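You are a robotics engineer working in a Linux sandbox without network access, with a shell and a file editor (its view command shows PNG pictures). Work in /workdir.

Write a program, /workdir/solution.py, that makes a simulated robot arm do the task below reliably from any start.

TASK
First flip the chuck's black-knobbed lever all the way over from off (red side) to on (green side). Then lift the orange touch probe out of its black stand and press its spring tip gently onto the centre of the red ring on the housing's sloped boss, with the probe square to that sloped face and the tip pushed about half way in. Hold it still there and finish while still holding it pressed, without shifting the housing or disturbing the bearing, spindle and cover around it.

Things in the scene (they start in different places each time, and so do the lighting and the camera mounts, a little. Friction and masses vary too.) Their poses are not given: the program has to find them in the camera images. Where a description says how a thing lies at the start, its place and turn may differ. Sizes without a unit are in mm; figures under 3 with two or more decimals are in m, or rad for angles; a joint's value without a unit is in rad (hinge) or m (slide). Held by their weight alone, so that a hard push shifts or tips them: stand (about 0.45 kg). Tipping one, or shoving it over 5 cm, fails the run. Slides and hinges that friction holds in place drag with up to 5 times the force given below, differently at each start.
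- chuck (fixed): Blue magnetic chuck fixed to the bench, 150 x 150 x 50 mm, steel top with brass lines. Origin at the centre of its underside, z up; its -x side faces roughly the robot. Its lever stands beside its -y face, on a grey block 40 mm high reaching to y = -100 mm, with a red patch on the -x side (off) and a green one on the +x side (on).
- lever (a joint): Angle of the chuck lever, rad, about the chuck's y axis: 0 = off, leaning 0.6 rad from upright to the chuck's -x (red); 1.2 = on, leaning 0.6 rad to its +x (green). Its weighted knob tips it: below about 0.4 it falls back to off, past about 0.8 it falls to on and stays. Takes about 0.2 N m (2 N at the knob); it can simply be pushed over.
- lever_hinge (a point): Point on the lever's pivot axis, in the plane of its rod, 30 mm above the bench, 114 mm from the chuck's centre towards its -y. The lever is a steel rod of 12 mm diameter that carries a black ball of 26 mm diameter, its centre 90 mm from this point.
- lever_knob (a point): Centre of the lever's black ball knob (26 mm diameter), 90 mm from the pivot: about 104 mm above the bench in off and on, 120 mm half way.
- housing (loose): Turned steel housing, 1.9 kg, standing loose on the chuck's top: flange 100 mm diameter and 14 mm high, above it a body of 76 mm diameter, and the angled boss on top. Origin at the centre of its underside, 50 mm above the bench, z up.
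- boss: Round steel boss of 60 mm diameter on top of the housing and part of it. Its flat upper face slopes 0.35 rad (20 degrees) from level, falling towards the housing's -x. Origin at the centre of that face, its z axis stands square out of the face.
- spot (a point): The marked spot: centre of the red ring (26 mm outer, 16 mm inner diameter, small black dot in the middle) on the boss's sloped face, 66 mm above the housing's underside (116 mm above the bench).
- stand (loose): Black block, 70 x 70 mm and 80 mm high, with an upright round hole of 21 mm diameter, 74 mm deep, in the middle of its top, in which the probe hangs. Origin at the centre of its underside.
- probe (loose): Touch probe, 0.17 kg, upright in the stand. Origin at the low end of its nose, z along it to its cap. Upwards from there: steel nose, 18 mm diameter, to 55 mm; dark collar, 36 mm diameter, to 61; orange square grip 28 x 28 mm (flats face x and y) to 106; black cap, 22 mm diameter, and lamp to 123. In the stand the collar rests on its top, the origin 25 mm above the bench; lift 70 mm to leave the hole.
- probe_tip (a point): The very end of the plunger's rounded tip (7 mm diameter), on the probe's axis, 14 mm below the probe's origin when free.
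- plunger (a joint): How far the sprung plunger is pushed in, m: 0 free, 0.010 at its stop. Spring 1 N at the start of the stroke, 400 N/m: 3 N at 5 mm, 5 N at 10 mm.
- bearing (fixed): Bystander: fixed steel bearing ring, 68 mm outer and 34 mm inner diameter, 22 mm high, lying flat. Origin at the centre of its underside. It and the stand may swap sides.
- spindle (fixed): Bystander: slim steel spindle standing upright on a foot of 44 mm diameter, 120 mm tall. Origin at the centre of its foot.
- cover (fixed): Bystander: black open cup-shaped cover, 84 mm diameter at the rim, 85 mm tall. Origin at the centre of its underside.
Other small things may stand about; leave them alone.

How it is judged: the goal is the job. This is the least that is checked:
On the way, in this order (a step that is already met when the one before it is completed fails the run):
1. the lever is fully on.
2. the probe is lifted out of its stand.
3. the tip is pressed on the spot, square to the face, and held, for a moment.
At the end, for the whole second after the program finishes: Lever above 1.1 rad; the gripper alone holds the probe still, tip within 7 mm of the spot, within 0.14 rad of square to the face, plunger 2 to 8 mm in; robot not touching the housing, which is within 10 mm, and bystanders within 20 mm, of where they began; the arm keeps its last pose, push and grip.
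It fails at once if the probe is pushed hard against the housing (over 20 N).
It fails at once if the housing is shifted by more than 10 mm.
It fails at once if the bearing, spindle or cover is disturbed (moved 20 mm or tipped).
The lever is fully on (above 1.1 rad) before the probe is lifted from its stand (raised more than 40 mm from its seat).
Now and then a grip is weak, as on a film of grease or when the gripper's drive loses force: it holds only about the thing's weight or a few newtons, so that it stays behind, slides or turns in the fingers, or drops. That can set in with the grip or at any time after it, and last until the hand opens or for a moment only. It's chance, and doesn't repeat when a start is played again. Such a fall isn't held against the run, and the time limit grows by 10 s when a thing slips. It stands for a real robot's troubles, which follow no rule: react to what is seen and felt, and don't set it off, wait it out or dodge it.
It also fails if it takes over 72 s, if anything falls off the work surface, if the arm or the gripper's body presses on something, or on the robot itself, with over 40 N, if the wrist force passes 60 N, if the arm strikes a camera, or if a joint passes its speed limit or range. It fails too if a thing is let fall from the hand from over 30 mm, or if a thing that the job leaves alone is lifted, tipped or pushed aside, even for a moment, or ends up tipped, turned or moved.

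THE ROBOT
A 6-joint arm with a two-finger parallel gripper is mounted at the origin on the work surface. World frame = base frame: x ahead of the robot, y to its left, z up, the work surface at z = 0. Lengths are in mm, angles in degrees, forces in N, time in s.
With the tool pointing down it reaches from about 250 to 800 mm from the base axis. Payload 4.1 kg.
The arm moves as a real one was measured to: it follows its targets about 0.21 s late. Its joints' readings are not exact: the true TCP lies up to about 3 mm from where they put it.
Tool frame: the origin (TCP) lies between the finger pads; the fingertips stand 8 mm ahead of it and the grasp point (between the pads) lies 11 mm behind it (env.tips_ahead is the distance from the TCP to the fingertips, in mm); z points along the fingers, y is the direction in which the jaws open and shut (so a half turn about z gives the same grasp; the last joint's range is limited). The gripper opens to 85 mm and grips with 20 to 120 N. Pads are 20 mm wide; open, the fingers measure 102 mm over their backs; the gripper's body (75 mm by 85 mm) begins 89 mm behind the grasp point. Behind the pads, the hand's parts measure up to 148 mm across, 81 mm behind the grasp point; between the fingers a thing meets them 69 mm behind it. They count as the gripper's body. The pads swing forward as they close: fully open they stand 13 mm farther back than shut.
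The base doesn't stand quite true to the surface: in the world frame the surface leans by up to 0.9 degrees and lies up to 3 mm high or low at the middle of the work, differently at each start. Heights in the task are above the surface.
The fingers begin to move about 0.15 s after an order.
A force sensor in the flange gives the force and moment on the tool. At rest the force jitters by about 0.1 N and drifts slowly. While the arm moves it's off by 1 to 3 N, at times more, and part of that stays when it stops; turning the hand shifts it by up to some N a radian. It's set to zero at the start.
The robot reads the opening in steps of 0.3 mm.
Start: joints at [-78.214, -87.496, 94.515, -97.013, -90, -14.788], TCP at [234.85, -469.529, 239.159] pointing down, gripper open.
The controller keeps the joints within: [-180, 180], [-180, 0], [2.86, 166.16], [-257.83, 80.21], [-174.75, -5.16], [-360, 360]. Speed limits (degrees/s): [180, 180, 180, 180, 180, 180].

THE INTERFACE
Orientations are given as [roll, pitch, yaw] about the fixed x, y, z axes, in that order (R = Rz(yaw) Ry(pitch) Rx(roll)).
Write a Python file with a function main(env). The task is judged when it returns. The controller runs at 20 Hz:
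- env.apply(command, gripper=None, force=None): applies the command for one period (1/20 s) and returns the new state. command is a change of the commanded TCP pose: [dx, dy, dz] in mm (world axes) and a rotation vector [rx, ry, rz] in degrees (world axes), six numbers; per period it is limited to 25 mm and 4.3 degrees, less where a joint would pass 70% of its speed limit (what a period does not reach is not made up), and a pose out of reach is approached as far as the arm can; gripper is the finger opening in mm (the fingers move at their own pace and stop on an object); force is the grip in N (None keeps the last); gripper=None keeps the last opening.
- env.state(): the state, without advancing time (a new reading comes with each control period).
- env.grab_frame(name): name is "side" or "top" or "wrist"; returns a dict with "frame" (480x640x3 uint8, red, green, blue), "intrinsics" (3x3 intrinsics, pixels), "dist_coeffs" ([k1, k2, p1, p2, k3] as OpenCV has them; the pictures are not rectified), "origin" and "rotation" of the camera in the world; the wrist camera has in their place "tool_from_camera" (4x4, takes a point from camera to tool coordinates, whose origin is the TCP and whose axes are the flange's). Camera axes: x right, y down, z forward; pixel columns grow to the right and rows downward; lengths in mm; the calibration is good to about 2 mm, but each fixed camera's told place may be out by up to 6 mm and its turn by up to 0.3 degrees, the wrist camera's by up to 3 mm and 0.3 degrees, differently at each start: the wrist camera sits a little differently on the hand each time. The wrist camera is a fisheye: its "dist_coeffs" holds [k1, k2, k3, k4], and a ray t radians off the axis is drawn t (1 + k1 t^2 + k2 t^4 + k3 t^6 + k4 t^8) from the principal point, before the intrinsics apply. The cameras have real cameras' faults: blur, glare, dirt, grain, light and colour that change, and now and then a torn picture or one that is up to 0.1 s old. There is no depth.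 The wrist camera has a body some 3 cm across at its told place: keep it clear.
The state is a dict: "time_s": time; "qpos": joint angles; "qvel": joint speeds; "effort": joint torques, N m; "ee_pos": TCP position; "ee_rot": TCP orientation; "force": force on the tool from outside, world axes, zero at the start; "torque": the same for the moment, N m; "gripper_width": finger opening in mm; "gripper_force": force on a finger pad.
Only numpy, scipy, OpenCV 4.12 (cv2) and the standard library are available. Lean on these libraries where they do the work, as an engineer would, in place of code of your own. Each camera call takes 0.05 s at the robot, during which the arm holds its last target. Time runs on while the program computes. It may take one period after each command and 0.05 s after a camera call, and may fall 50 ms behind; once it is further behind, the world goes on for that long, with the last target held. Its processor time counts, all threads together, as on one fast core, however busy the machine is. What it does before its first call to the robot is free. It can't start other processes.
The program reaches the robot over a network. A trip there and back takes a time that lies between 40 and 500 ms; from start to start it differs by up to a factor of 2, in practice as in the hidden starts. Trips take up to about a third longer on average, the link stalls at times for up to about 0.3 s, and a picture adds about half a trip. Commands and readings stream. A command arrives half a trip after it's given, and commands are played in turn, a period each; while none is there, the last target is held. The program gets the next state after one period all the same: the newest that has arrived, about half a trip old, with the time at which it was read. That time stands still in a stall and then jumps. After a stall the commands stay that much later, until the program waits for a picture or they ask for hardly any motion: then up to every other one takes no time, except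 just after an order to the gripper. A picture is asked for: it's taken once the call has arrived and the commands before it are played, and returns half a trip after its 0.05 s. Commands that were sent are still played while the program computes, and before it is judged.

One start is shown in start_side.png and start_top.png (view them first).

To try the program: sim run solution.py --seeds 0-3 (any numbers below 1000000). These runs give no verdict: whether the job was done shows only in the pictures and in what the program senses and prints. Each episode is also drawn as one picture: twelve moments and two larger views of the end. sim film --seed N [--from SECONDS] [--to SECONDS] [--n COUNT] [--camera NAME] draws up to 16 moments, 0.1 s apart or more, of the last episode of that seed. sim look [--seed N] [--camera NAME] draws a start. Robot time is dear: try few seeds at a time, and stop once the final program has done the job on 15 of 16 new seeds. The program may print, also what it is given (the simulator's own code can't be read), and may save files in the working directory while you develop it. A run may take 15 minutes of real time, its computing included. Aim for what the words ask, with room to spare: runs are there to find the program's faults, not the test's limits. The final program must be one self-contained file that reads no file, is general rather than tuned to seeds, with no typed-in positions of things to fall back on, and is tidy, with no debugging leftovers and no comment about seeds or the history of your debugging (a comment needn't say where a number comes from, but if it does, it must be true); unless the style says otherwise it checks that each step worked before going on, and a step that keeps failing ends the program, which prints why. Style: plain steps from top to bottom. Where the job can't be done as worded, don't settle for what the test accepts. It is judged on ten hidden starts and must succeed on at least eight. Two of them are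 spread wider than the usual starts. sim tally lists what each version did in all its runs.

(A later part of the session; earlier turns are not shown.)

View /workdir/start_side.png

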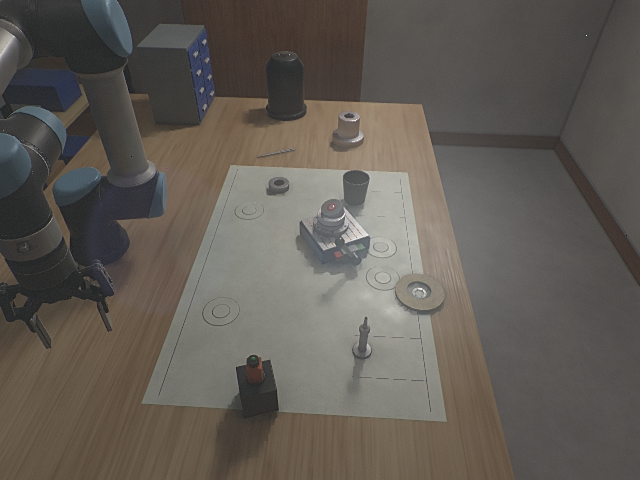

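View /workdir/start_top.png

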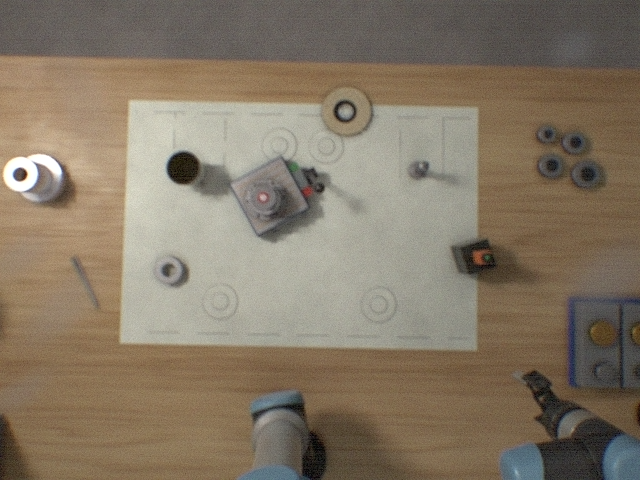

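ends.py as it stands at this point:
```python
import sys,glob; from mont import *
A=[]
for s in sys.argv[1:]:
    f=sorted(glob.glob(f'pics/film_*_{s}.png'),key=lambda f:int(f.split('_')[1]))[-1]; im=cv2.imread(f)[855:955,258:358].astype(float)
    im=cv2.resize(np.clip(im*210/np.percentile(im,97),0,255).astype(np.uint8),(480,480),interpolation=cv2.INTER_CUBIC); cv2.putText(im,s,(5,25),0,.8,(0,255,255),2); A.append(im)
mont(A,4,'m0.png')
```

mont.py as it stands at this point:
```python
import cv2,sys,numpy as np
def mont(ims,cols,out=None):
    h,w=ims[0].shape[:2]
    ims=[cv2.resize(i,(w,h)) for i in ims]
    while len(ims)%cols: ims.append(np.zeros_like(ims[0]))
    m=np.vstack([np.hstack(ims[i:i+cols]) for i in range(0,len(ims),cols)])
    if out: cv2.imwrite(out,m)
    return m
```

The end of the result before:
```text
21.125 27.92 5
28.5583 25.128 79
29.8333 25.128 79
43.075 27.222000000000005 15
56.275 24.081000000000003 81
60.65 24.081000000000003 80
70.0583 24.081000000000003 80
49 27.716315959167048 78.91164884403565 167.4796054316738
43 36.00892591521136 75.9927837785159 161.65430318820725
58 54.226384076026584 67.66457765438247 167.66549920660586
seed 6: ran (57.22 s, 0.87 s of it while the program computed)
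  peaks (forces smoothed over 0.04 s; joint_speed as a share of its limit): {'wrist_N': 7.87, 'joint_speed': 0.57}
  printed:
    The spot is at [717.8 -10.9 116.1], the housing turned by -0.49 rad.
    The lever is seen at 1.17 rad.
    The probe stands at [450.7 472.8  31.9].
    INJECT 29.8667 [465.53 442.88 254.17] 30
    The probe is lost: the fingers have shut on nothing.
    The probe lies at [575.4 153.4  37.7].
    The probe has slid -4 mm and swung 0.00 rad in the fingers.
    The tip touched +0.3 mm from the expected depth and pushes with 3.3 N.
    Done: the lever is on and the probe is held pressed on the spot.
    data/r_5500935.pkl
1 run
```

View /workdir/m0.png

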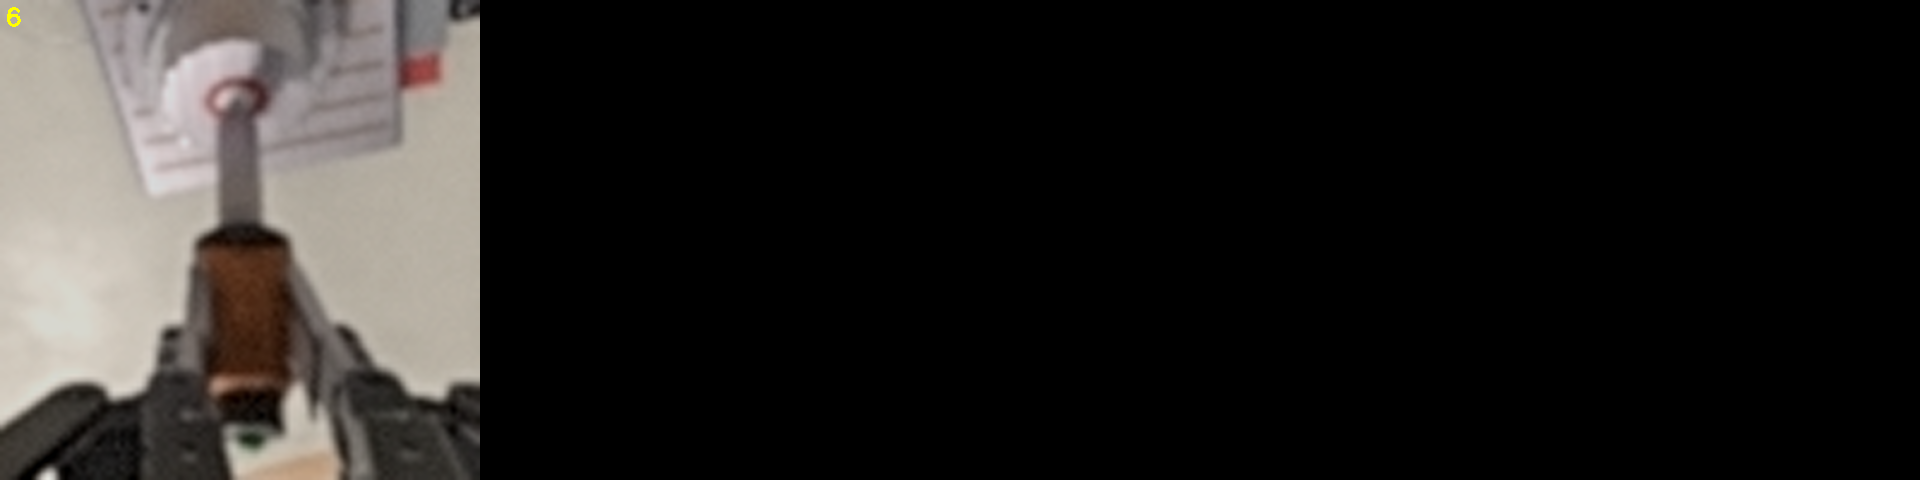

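```bash
cd /workdir; sim run solution.py --seeds 4000-4007 | grep -v drawn; python3 ends.py $(seq 4000 4007)
```

View /workdir/m0.png

```text
seed 4000: ran (34.8 s, 0.5 s of it while the program computed)
  peaks (forces smoothed over 0.04 s; joint_speed as a share of its limit): {'wrist_N': 10.14, 'joint_speed': 0.39}
  printed:
    The spot is at [622.2 187.2 112.7], the housing turned by -1.27 rad.
    The lever is seen at 1.20 rad.
    The probe stands at [501.6 334.9  21.2].
    The tip touched -0.3 mm from the expected depth and pushes with 3.8 N.
    Done: the lever is on and the probe is held pressed on the spot.
seed 4001: ran (34.2 s, 0.4 s of it while the program computed)
  peaks (forces smoothed over 0.04 s; joint_speed as a share of its limit): {'wrist_N': 7.62, 'joint_speed': 0.38}
  printed:
    The spot is at [532.4  19.  114.6], the housing turned by -0.76 rad.
    The lever is seen at 1.15 rad.
    The probe stands at [ 489.8 -247.3   21.7].
    The tip touched -1.0 mm from the expected depth and pushes with 3.3 N.
    Done: the lever is on and the probe is held pressed on the spot.
seed 4002: ran (36.99 s, 0.55 s of it while the program computed)
  peaks (forces smoothed over 0.04 s; joint_speed as a share of its limit): {'wrist_N': 7.29, 'joint_speed': 0.49}
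  printed:
    The spot is at [617.2  21.7 114.3], the housing turned by -0.30 rad.
    The lever is seen at 1.17 rad.
    The probe stands at [560.2 390.4  26.1].
    The tip touched +0.9 mm from the expected depth and pushes with 3.8 N.
    Done: the lever is on and the probe is held pressed on the spot.
seed 4003: ran (37.26 s, 0.34 s of it while the program computed)
  peaks (forces smoothed over 0.04 s; joint_speed as a share of its limit): {'wrist_N': 9.71, 'joint_speed': 0.49}
  printed:
    The spot is at [602.  107.4 112.6], the housing turned by -0.12 rad.
    The lever is seen at 1.19 rad.
    The probe stands at [442.3 216.8  19.4].
    The tip touched -0.0 mm from the expected depth and pushes with 3.2 N.
    Done: the lever is on and the probe is held pressed on the spot.
seed 4004: ran (35.81 s, 0.56 s of it while the program computed)
  peaks (forces smoothed over 0.04 s; joint_speed as a share of its limit): {'wrist_N': 6.25, 'joint_speed': 0.45}
  printed:
    The spot is at [582.6 -51.4 113.2], the housing turned by -0.26 rad.
    The lever is seen at 1.16 rad.
    The probe stands at [566.  303.2  22.5].
    The tip touched -0.2 mm from the expected depth and pushes with 3.3 N.
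    Done: the lever is on and the probe is held pressed on the spot.
seed 4005: ran (36.37 s, 0.56 s of it while the program computed)
  peaks (forces smoothed over 0.04 s; joint_speed as a share of its limit): {'wrist_N': 9.46, 'joint_speed': 0.49}
  printed:
    The spot is at [607.  126.1 115.2], the housing turned by 0.39 rad.
    The lever is seen at 1.20 rad.
    The probe stands at [ 569.9 -334.3   23.9].
    The tip touched -0.4 mm from the expected depth and pushes with 2.7 N.
    Done: the lever is on and the probe is held pressed on the spot.
seed 4006: ran (37.54 s, 0.6 s of it while the program computed)
  peaks (forces smoothed over 0.04 s; joint_speed as a share of its limit): {'wrist_N': 8.99, 'joint_speed': 0.41}
  printed:
    The spot is at [707.   78.8 117.6], the housing turned by -0.36 rad.
    The lever is seen at 1.18 rad.
    The probe stands at [466.2 435.   24.4].
    The tip touched +0.6 mm from the expected depth and pushes with 3.3 N.
    Done: the lever is on and the probe is held pressed on the spot.
seed 4007: ran (37.34 s, 0.55 s of it while the program computed)
  peaks (forces smoothed over 0.04 s; joint_speed as a share of its limit): {'wrist_N': 8.51, 'joint_speed': 0.54}
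  printed:
    The spot is at [616.5 -17.  111.6], the housing turned by -0.70 rad.
    The lever is seen at 1.15 rad.
    The probe stands at [507.9 240.6  23.6].
    The tip touched -1.1 mm from the expected depth and pushes with 3.0 N.
    Done: the lever is on and the probe is held pressed on the spot.
8 run
```

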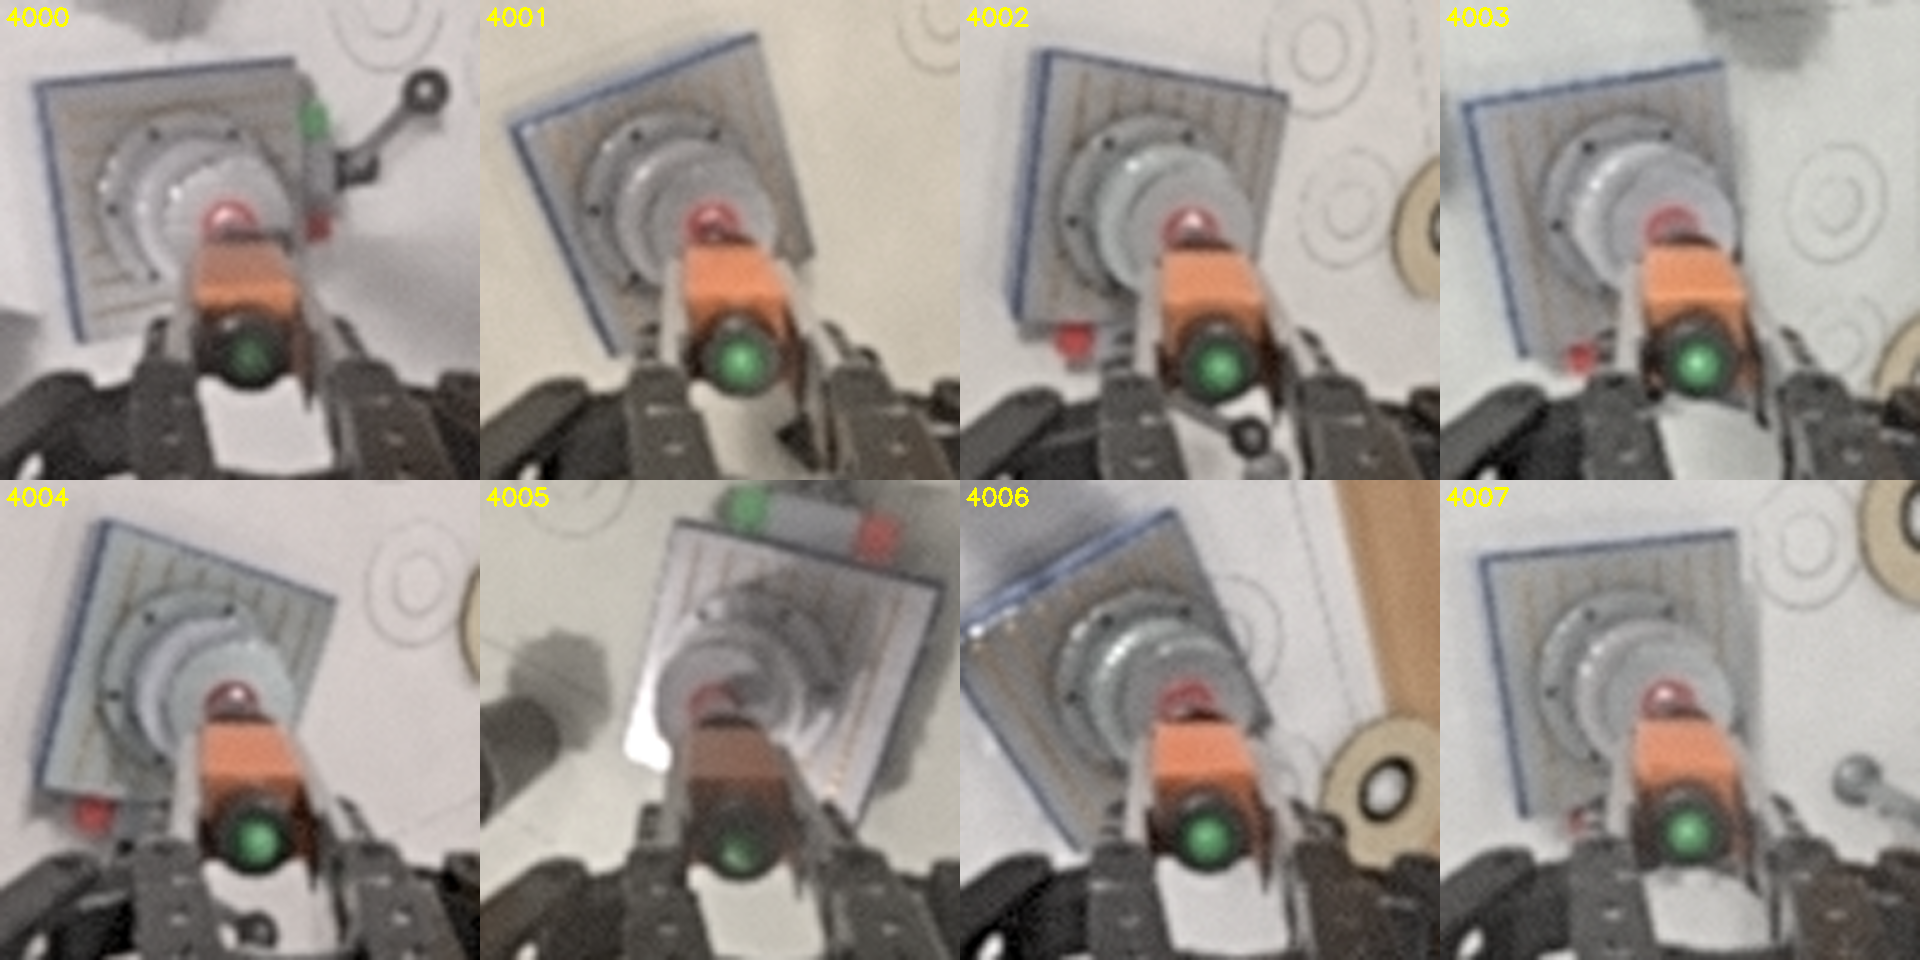

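```bash
cd /workdir; sim run solution.py --seeds 4008-4015 | grep -v drawn; python3 ends.py $(seq 4008 4015); python3 - <<'E'
import glob; from mont import *
mont([cv2.imread(glob.glob(f'pics/film_*_{s}.png')[0])[740:1040,700:1120] for s in range(4000,4016)],4,'m1.png')
E
```

View /workdir/m0.png

View /workdir/m1.png

```text
seed 4008: ran (37.67 s, 0.56 s of it while the program computed)
  peaks (forces smoothed over 0.04 s; joint_speed as a share of its limit): {'wrist_N': 9.3, 'joint_speed': 0.39}
  printed:
    The spot is at [606.7  54.9 112.7], the housing turned by -2.89 rad.
    The lever is seen at 1.23 rad.
    The probe stands at [601.2 239.7  18.7].
    The grip on the probe is not firm.
    The tip touched +0.6 mm from the expected depth and pushes with 3.4 N.
    Done: the lever is on and the probe is held pressed on the spot.
seed 4009: ran (35.98 s, 0.62 s of it while the program computed)
  peaks (forces smoothed over 0.04 s; joint_speed as a share of its limit): {'wrist_N': 10.78, 'joint_speed': 0.38}
  printed:
    The spot is at [514.   11.1 111.8], the housing turned by -0.06 rad.
    The lever is seen at 1.19 rad.
    The probe stands at [544.  208.8  22.9].
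    The probe has slid -4 mm and swung 0.10 rad in the fingers.
    The tip touched -5.0 mm from the expected depth and pushes with 3.5 N.
    Done: the lever is on and the probe is held pressed on the spot.
seed 4010: ran (34.71 s, 0.54 s of it while the program computed)
  peaks (forces smoothed over 0.04 s; joint_speed as a share of its limit): {'wrist_N': 8.42, 'joint_speed': 0.39}
  printed:
    The spot is at [660.  -15.8 114.7], the housing turned by 0.62 rad.
    The lever is seen at 1.21 rad.
    The probe stands at [ 538.6 -370.9   25. ].
    The tip touched -3.9 mm from the expected depth and pushes with 3.4 N.
    Done: the lever is on and the probe is held pressed on the spot.
seed 4011: ran (36.46 s, 0.56 s of it while the program computed)
  peaks (forces smoothed over 0.04 s; joint_speed as a share of its limit): {'wrist_N': 7.26, 'joint_speed': 0.43}
  printed:
    The spot is at [521.5 117.8 114.6], the housing turned by 0.70 rad.
    The lever is seen at 1.15 rad.
    The probe stands at [ 596.5 -250.5   23.2].
    The tip touched -1.1 mm from the expected depth and pushes with 2.9 N.
    Done: the lever is on and the probe is held pressed on the spot.
seed 4012: ran (35.83 s, 0.56 s of it while the program computed)
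  peaks (forces smoothed over 0.04 s; joint_speed as a share of its limit): {'wrist_N': 8.01, 'joint_speed': 0.41}
  printed:
    The spot is at [543.6 -86.7 117.3], the housing turned by -0.09 rad.
    The lever is seen at 1.18 rad.
    The probe stands at [528.7 289.8  25.1].
    The tip touched +1.5 mm from the expected depth and pushes with 2.5 N.
    Done: the lever is on and the probe is held pressed on the spot.
seed 4013: ran (35.81 s, 0.55 s of it while the program computed)
  peaks (forces smoothed over 0.04 s; joint_speed as a share of its limit): {'wrist_N': 8.59, 'joint_speed': 0.56}
  printed:
    The spot is at [511.2  10.1 116.3], the housing turned by -0.48 rad.
    The lever is seen at 1.15 rad.
    The probe stands at [467.4 252.5  26.5].
    The tip touched -0.8 mm from the expected depth and pushes with 3.2 N.
    Done: the lever is on and the probe is held pressed on the spot.
seed 4014: ran (36.7 s, 0.5 s of it while the program computed)
  peaks (forces smoothed over 0.04 s; joint_speed as a share of its limit): {'wrist_N': 9.55, 'joint_speed': 0.38}
  printed:
    The spot is at [500.3 172.4 117.2], the housing turned by 0.17 rad.
    The lever is seen at 1.15 rad.
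    The probe stands at [ 560.2 -364.6   29.3].
    The tip touched -0.4 mm from the expected depth and pushes with 3.1 N.
    Done: the lever is on and the probe is held pressed on the spot.
seed 4015: ran (36.3 s, 0.5 s of it while the program computed)
  peaks (forces smoothed over 0.04 s; joint_speed as a share of its limit): {'wrist_N': 9.34, 'joint_speed': 0.39}
  printed:
    The spot is at [604.  -47.2 112.3], the housing turned by 1.92 rad.
    The lever is seen at 1.18 rad.
    The probe stands at [550.  228.2  22.2].
    The tip touched -2.2 mm from the expected depth and pushes with 2.5 N.
    Done: the lever is on and the probe is held pressed on the spot.
8 run
```

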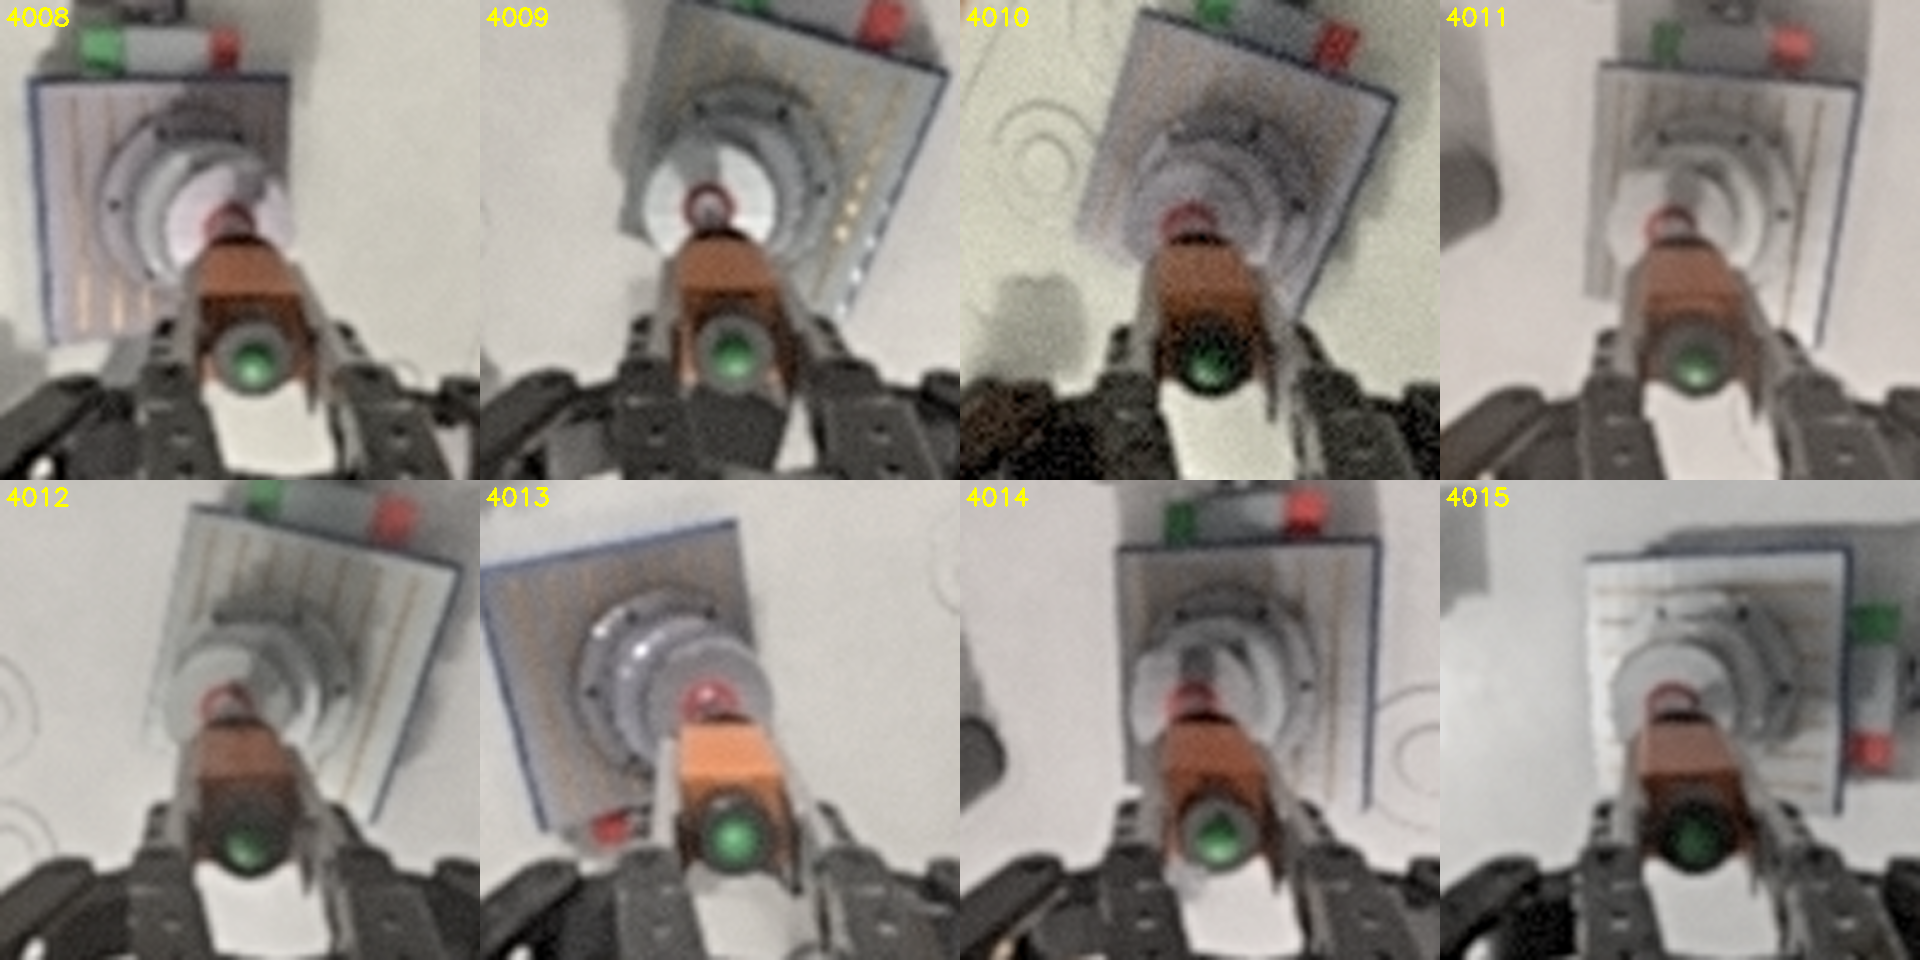

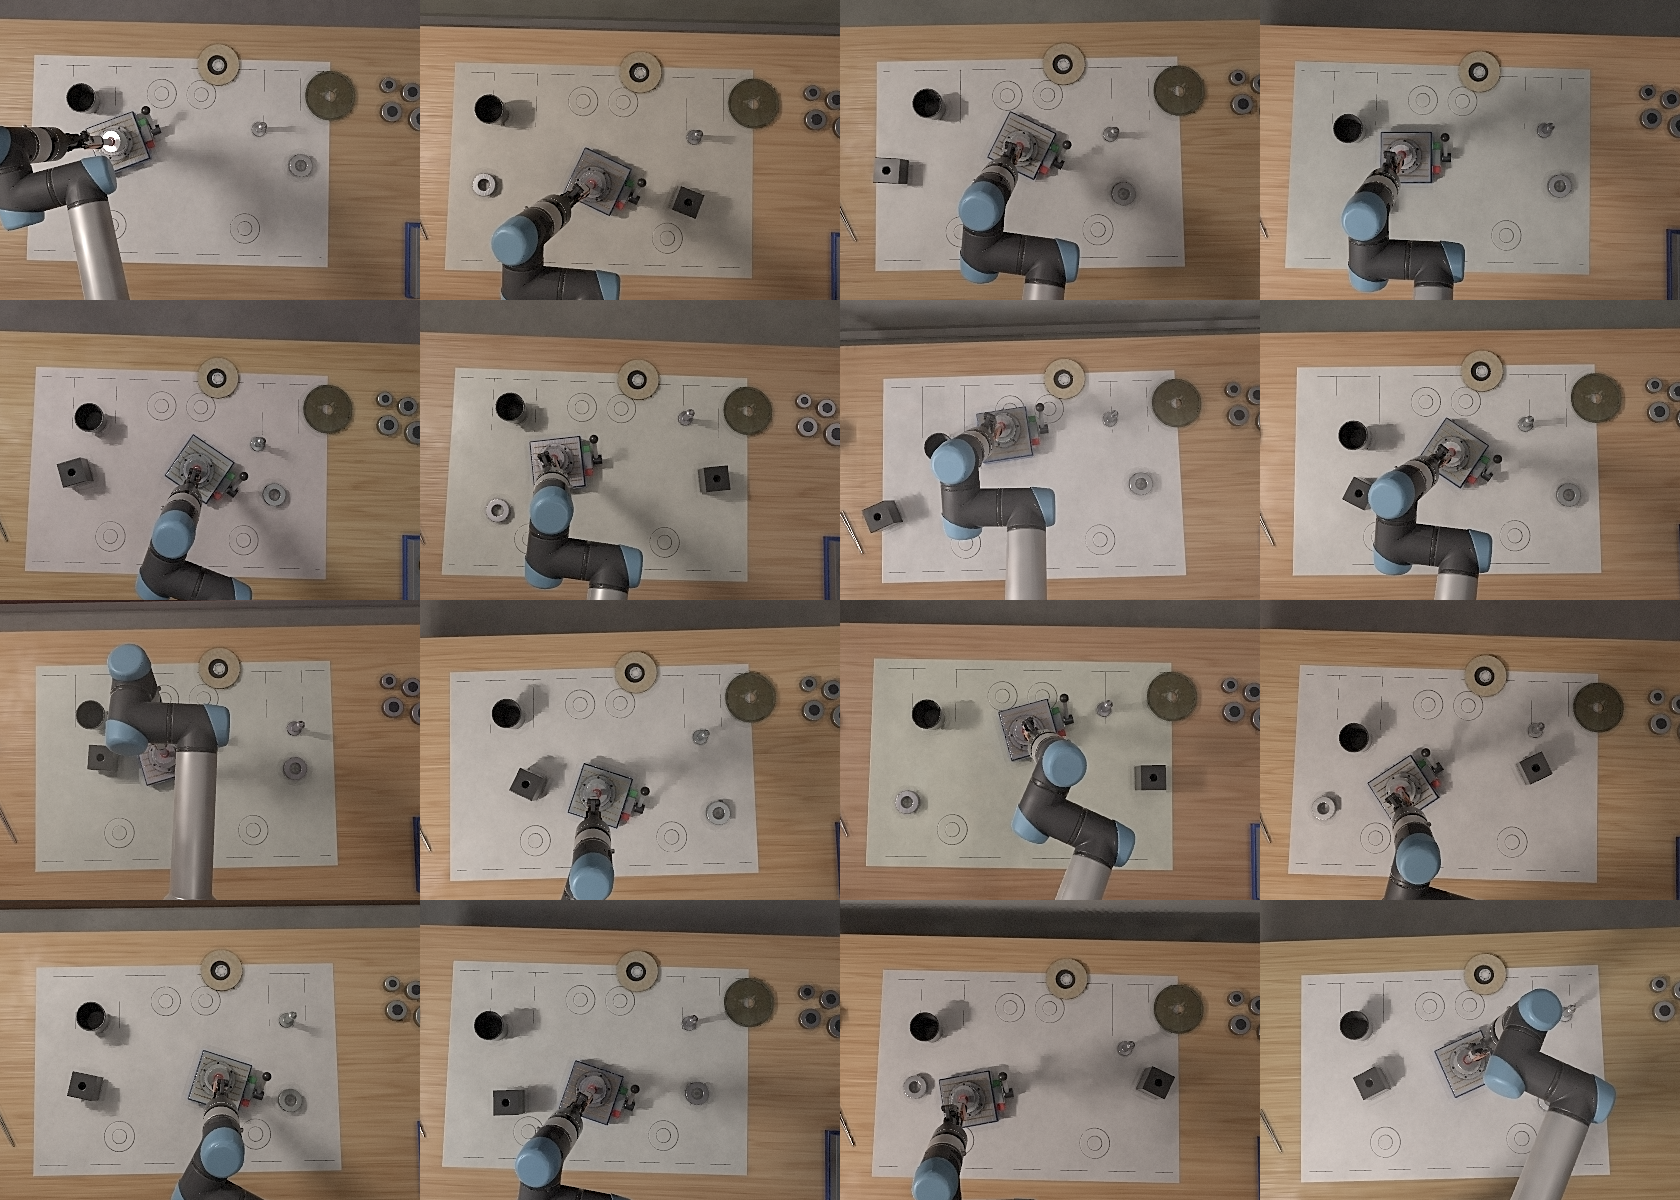

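```bash
cd /workdir; mkdir -p dev; for f in *.py m*.png o.txt data looks; do [ $f = solution.py ] || mv $f dev/; done; rm -rf __pycache__; ls; grep -niE "seed|debug|open\(|pickle" solution.py; grep -n "#" solution.py | grep -v -- "-----"; sed -n '/^def do_job/,$p' solution.py; sim tally
```

```text
dev
pics
solution.py
start_side.png
start_top.png
16:SLOPE = 0.35                # of the boss's face
18:RING_RADIUS = 10.5          # middle of the red band
19:GRIP_MIDDLE = 83.5          # along the probe, from its origin
22:SEAT_HEIGHT = 25.0          # of the probe's origin in the stand
23:REST_TILT = 0.09            # of the probe lying on its collar and the end of its grip
24:SWING_NOISE = 0.02          # this much of a swing read from the pictures is not corrected for
25:HOVER = 55.0                # of the tip over the spot, at the end of the carry
27:SPRING_RATE = 0.4           # N/mm
28:PRELOAD = 1.0               # the spring's force at the start of its stroke
30:CREEP_SPEED = 5.0           # mm/s
31:PAD_CENTRE = np.array([0.0, 0.0, -11.0])    # in the tool's frame
132:        self.mount_error = np.zeros(3)      # of the wrist camera, in tool axes
156:        # The last joint spins the short way round, unless that would wind it up.
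356:    # Either patch may be smeared over, so the strongest places of both are tried.
441:# Collar, grip, cap and lamp as they appear in pictures: corner points, and (orange, green) colour.
448:# Lines that the wrist camera sees well on the held probe: points on their bright and dark sides.
476:        # Glare lays a tinted veil over the picture; the darkest parts show its colour.
481:        purity = orange / (red.clip(0) + 0.25)      # low for the wood of the bench
531:    height_change = [0] if len(views) > 1 else []      # one picture cannot tell the height
552:    # The grip looks the same both ways round: the nose tells which end is which.
595:    sharp_edge = GRIP_EDGE, view.r ** 2.2 - view.b ** 2.2      # in linear light, blur does not shift it
684:    behind_knob = 23.0      # the ball's radius and half a pad's width
716:    # The likeliest place gets a second try, from another side.
752:            # In pixels. A small movement counts only if both lines show it.
823:        # A far face that slopes away from the robot is in reach only with the probe held at a slant.
874:    # The arm gives a little under the load, so it is sent slightly further.
929:        above_axis = 19 * np.cos(lean) + 10 * abs(np.sin(lean)) - 11     # keeps the fingertips off the bench
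def do_job(robot):
    chuck, stand_places = survey(robot)
    face, chuck = measure_boss(robot, chuck)
    flip_lever(robot, chuck, stand_places[0])
    seat = measure_probe(robot, stand_places)
    probe, in_stand = seat, True
    for _ in range(3):
        try:
            if in_stand:
                grip = take_from_stand(robot, probe, chuck, face)
            else:
                grip = take_from_bench(robot, probe, chuck, face, seat)
            press_on_spot(robot, face, grip)
            return
        except ProbeLost as reason:
            print(f"The probe is lost: {reason}.")
            probe, in_stand = find_fallen_probe(robot, seat)
    raise StepFailed("the probe keeps getting lost")


def main(env):
    try:
        do_job(Robot(env))
    except StepFailed as reason:
        print(f"Stopped: {reason}.")
    else:
        print("Done: the lever is on and the probe is held pressed on the spot.")
versions 1-6: 23 runs
version 7, dev.py: 2 runs, on seeds 114,129; peak wrist force 11 N, highest fall 0 mm, largest shift of a thing to be left alone 0 mm
version 8, dev_hole.py: 1 runs, on seeds 100; peak wrist force 8 N, highest fall 47 mm, largest shift of a thing to be left alone 0 mm
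version 9, dev_slide.py: 1 runs, on seeds 102; peak wrist force 9 N, highest fall 0 mm, largest shift of a thing to be left alone 0 mm
version 10, dev_slant.py: 1 runs, on seeds 123; peak wrist force 8 N, highest fall 0 mm, largest shift of a thing to be left alone 0 mm
version 11, solution.py: 8 runs, on seeds 2000-2007; peak wrist force 11 N, highest fall 0 mm, largest shift of a thing to be left alone 0 mm
version 12, dev.py: 1 runs, on seeds 2004; peak wrist force 8 N, highest fall 0 mm, largest shift of a thing to be left alone 0 mm
version 13, solution.py: 8 runs, on seeds 3000-3007; peak wrist force 10 N, highest fall 0 mm, largest shift of a thing to be left alone 0 mm
version 14, dev.py: 1 runs, on seeds 3002; peak wrist force 7 N, highest fall 0 mm, largest shift of a thing to be left alone 0 mm
version 15, solution.py: 1 runs, on seeds 3002; peak wrist force 7 N, highest fall 0 mm, largest shift of a thing to be left alone 0 mm
version 16, devi.py: 2 runs, on seeds 6,103; peak wrist force 8 N, highest fall 118 mm, largest shift of a thing to be left alone 0 mm
version 17, devi.py: 1 runs, on seeds 6; peak wrist force 8 N, highest fall 115 mm, largest shift of a thing to be left alone 0 mm
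version 18, solution.py as it stands: 16 runs, on seeds 4000-4015; peak wrist force 11 N, highest fall 0 mm, largest shift of a thing to be left alone 0 mm
```

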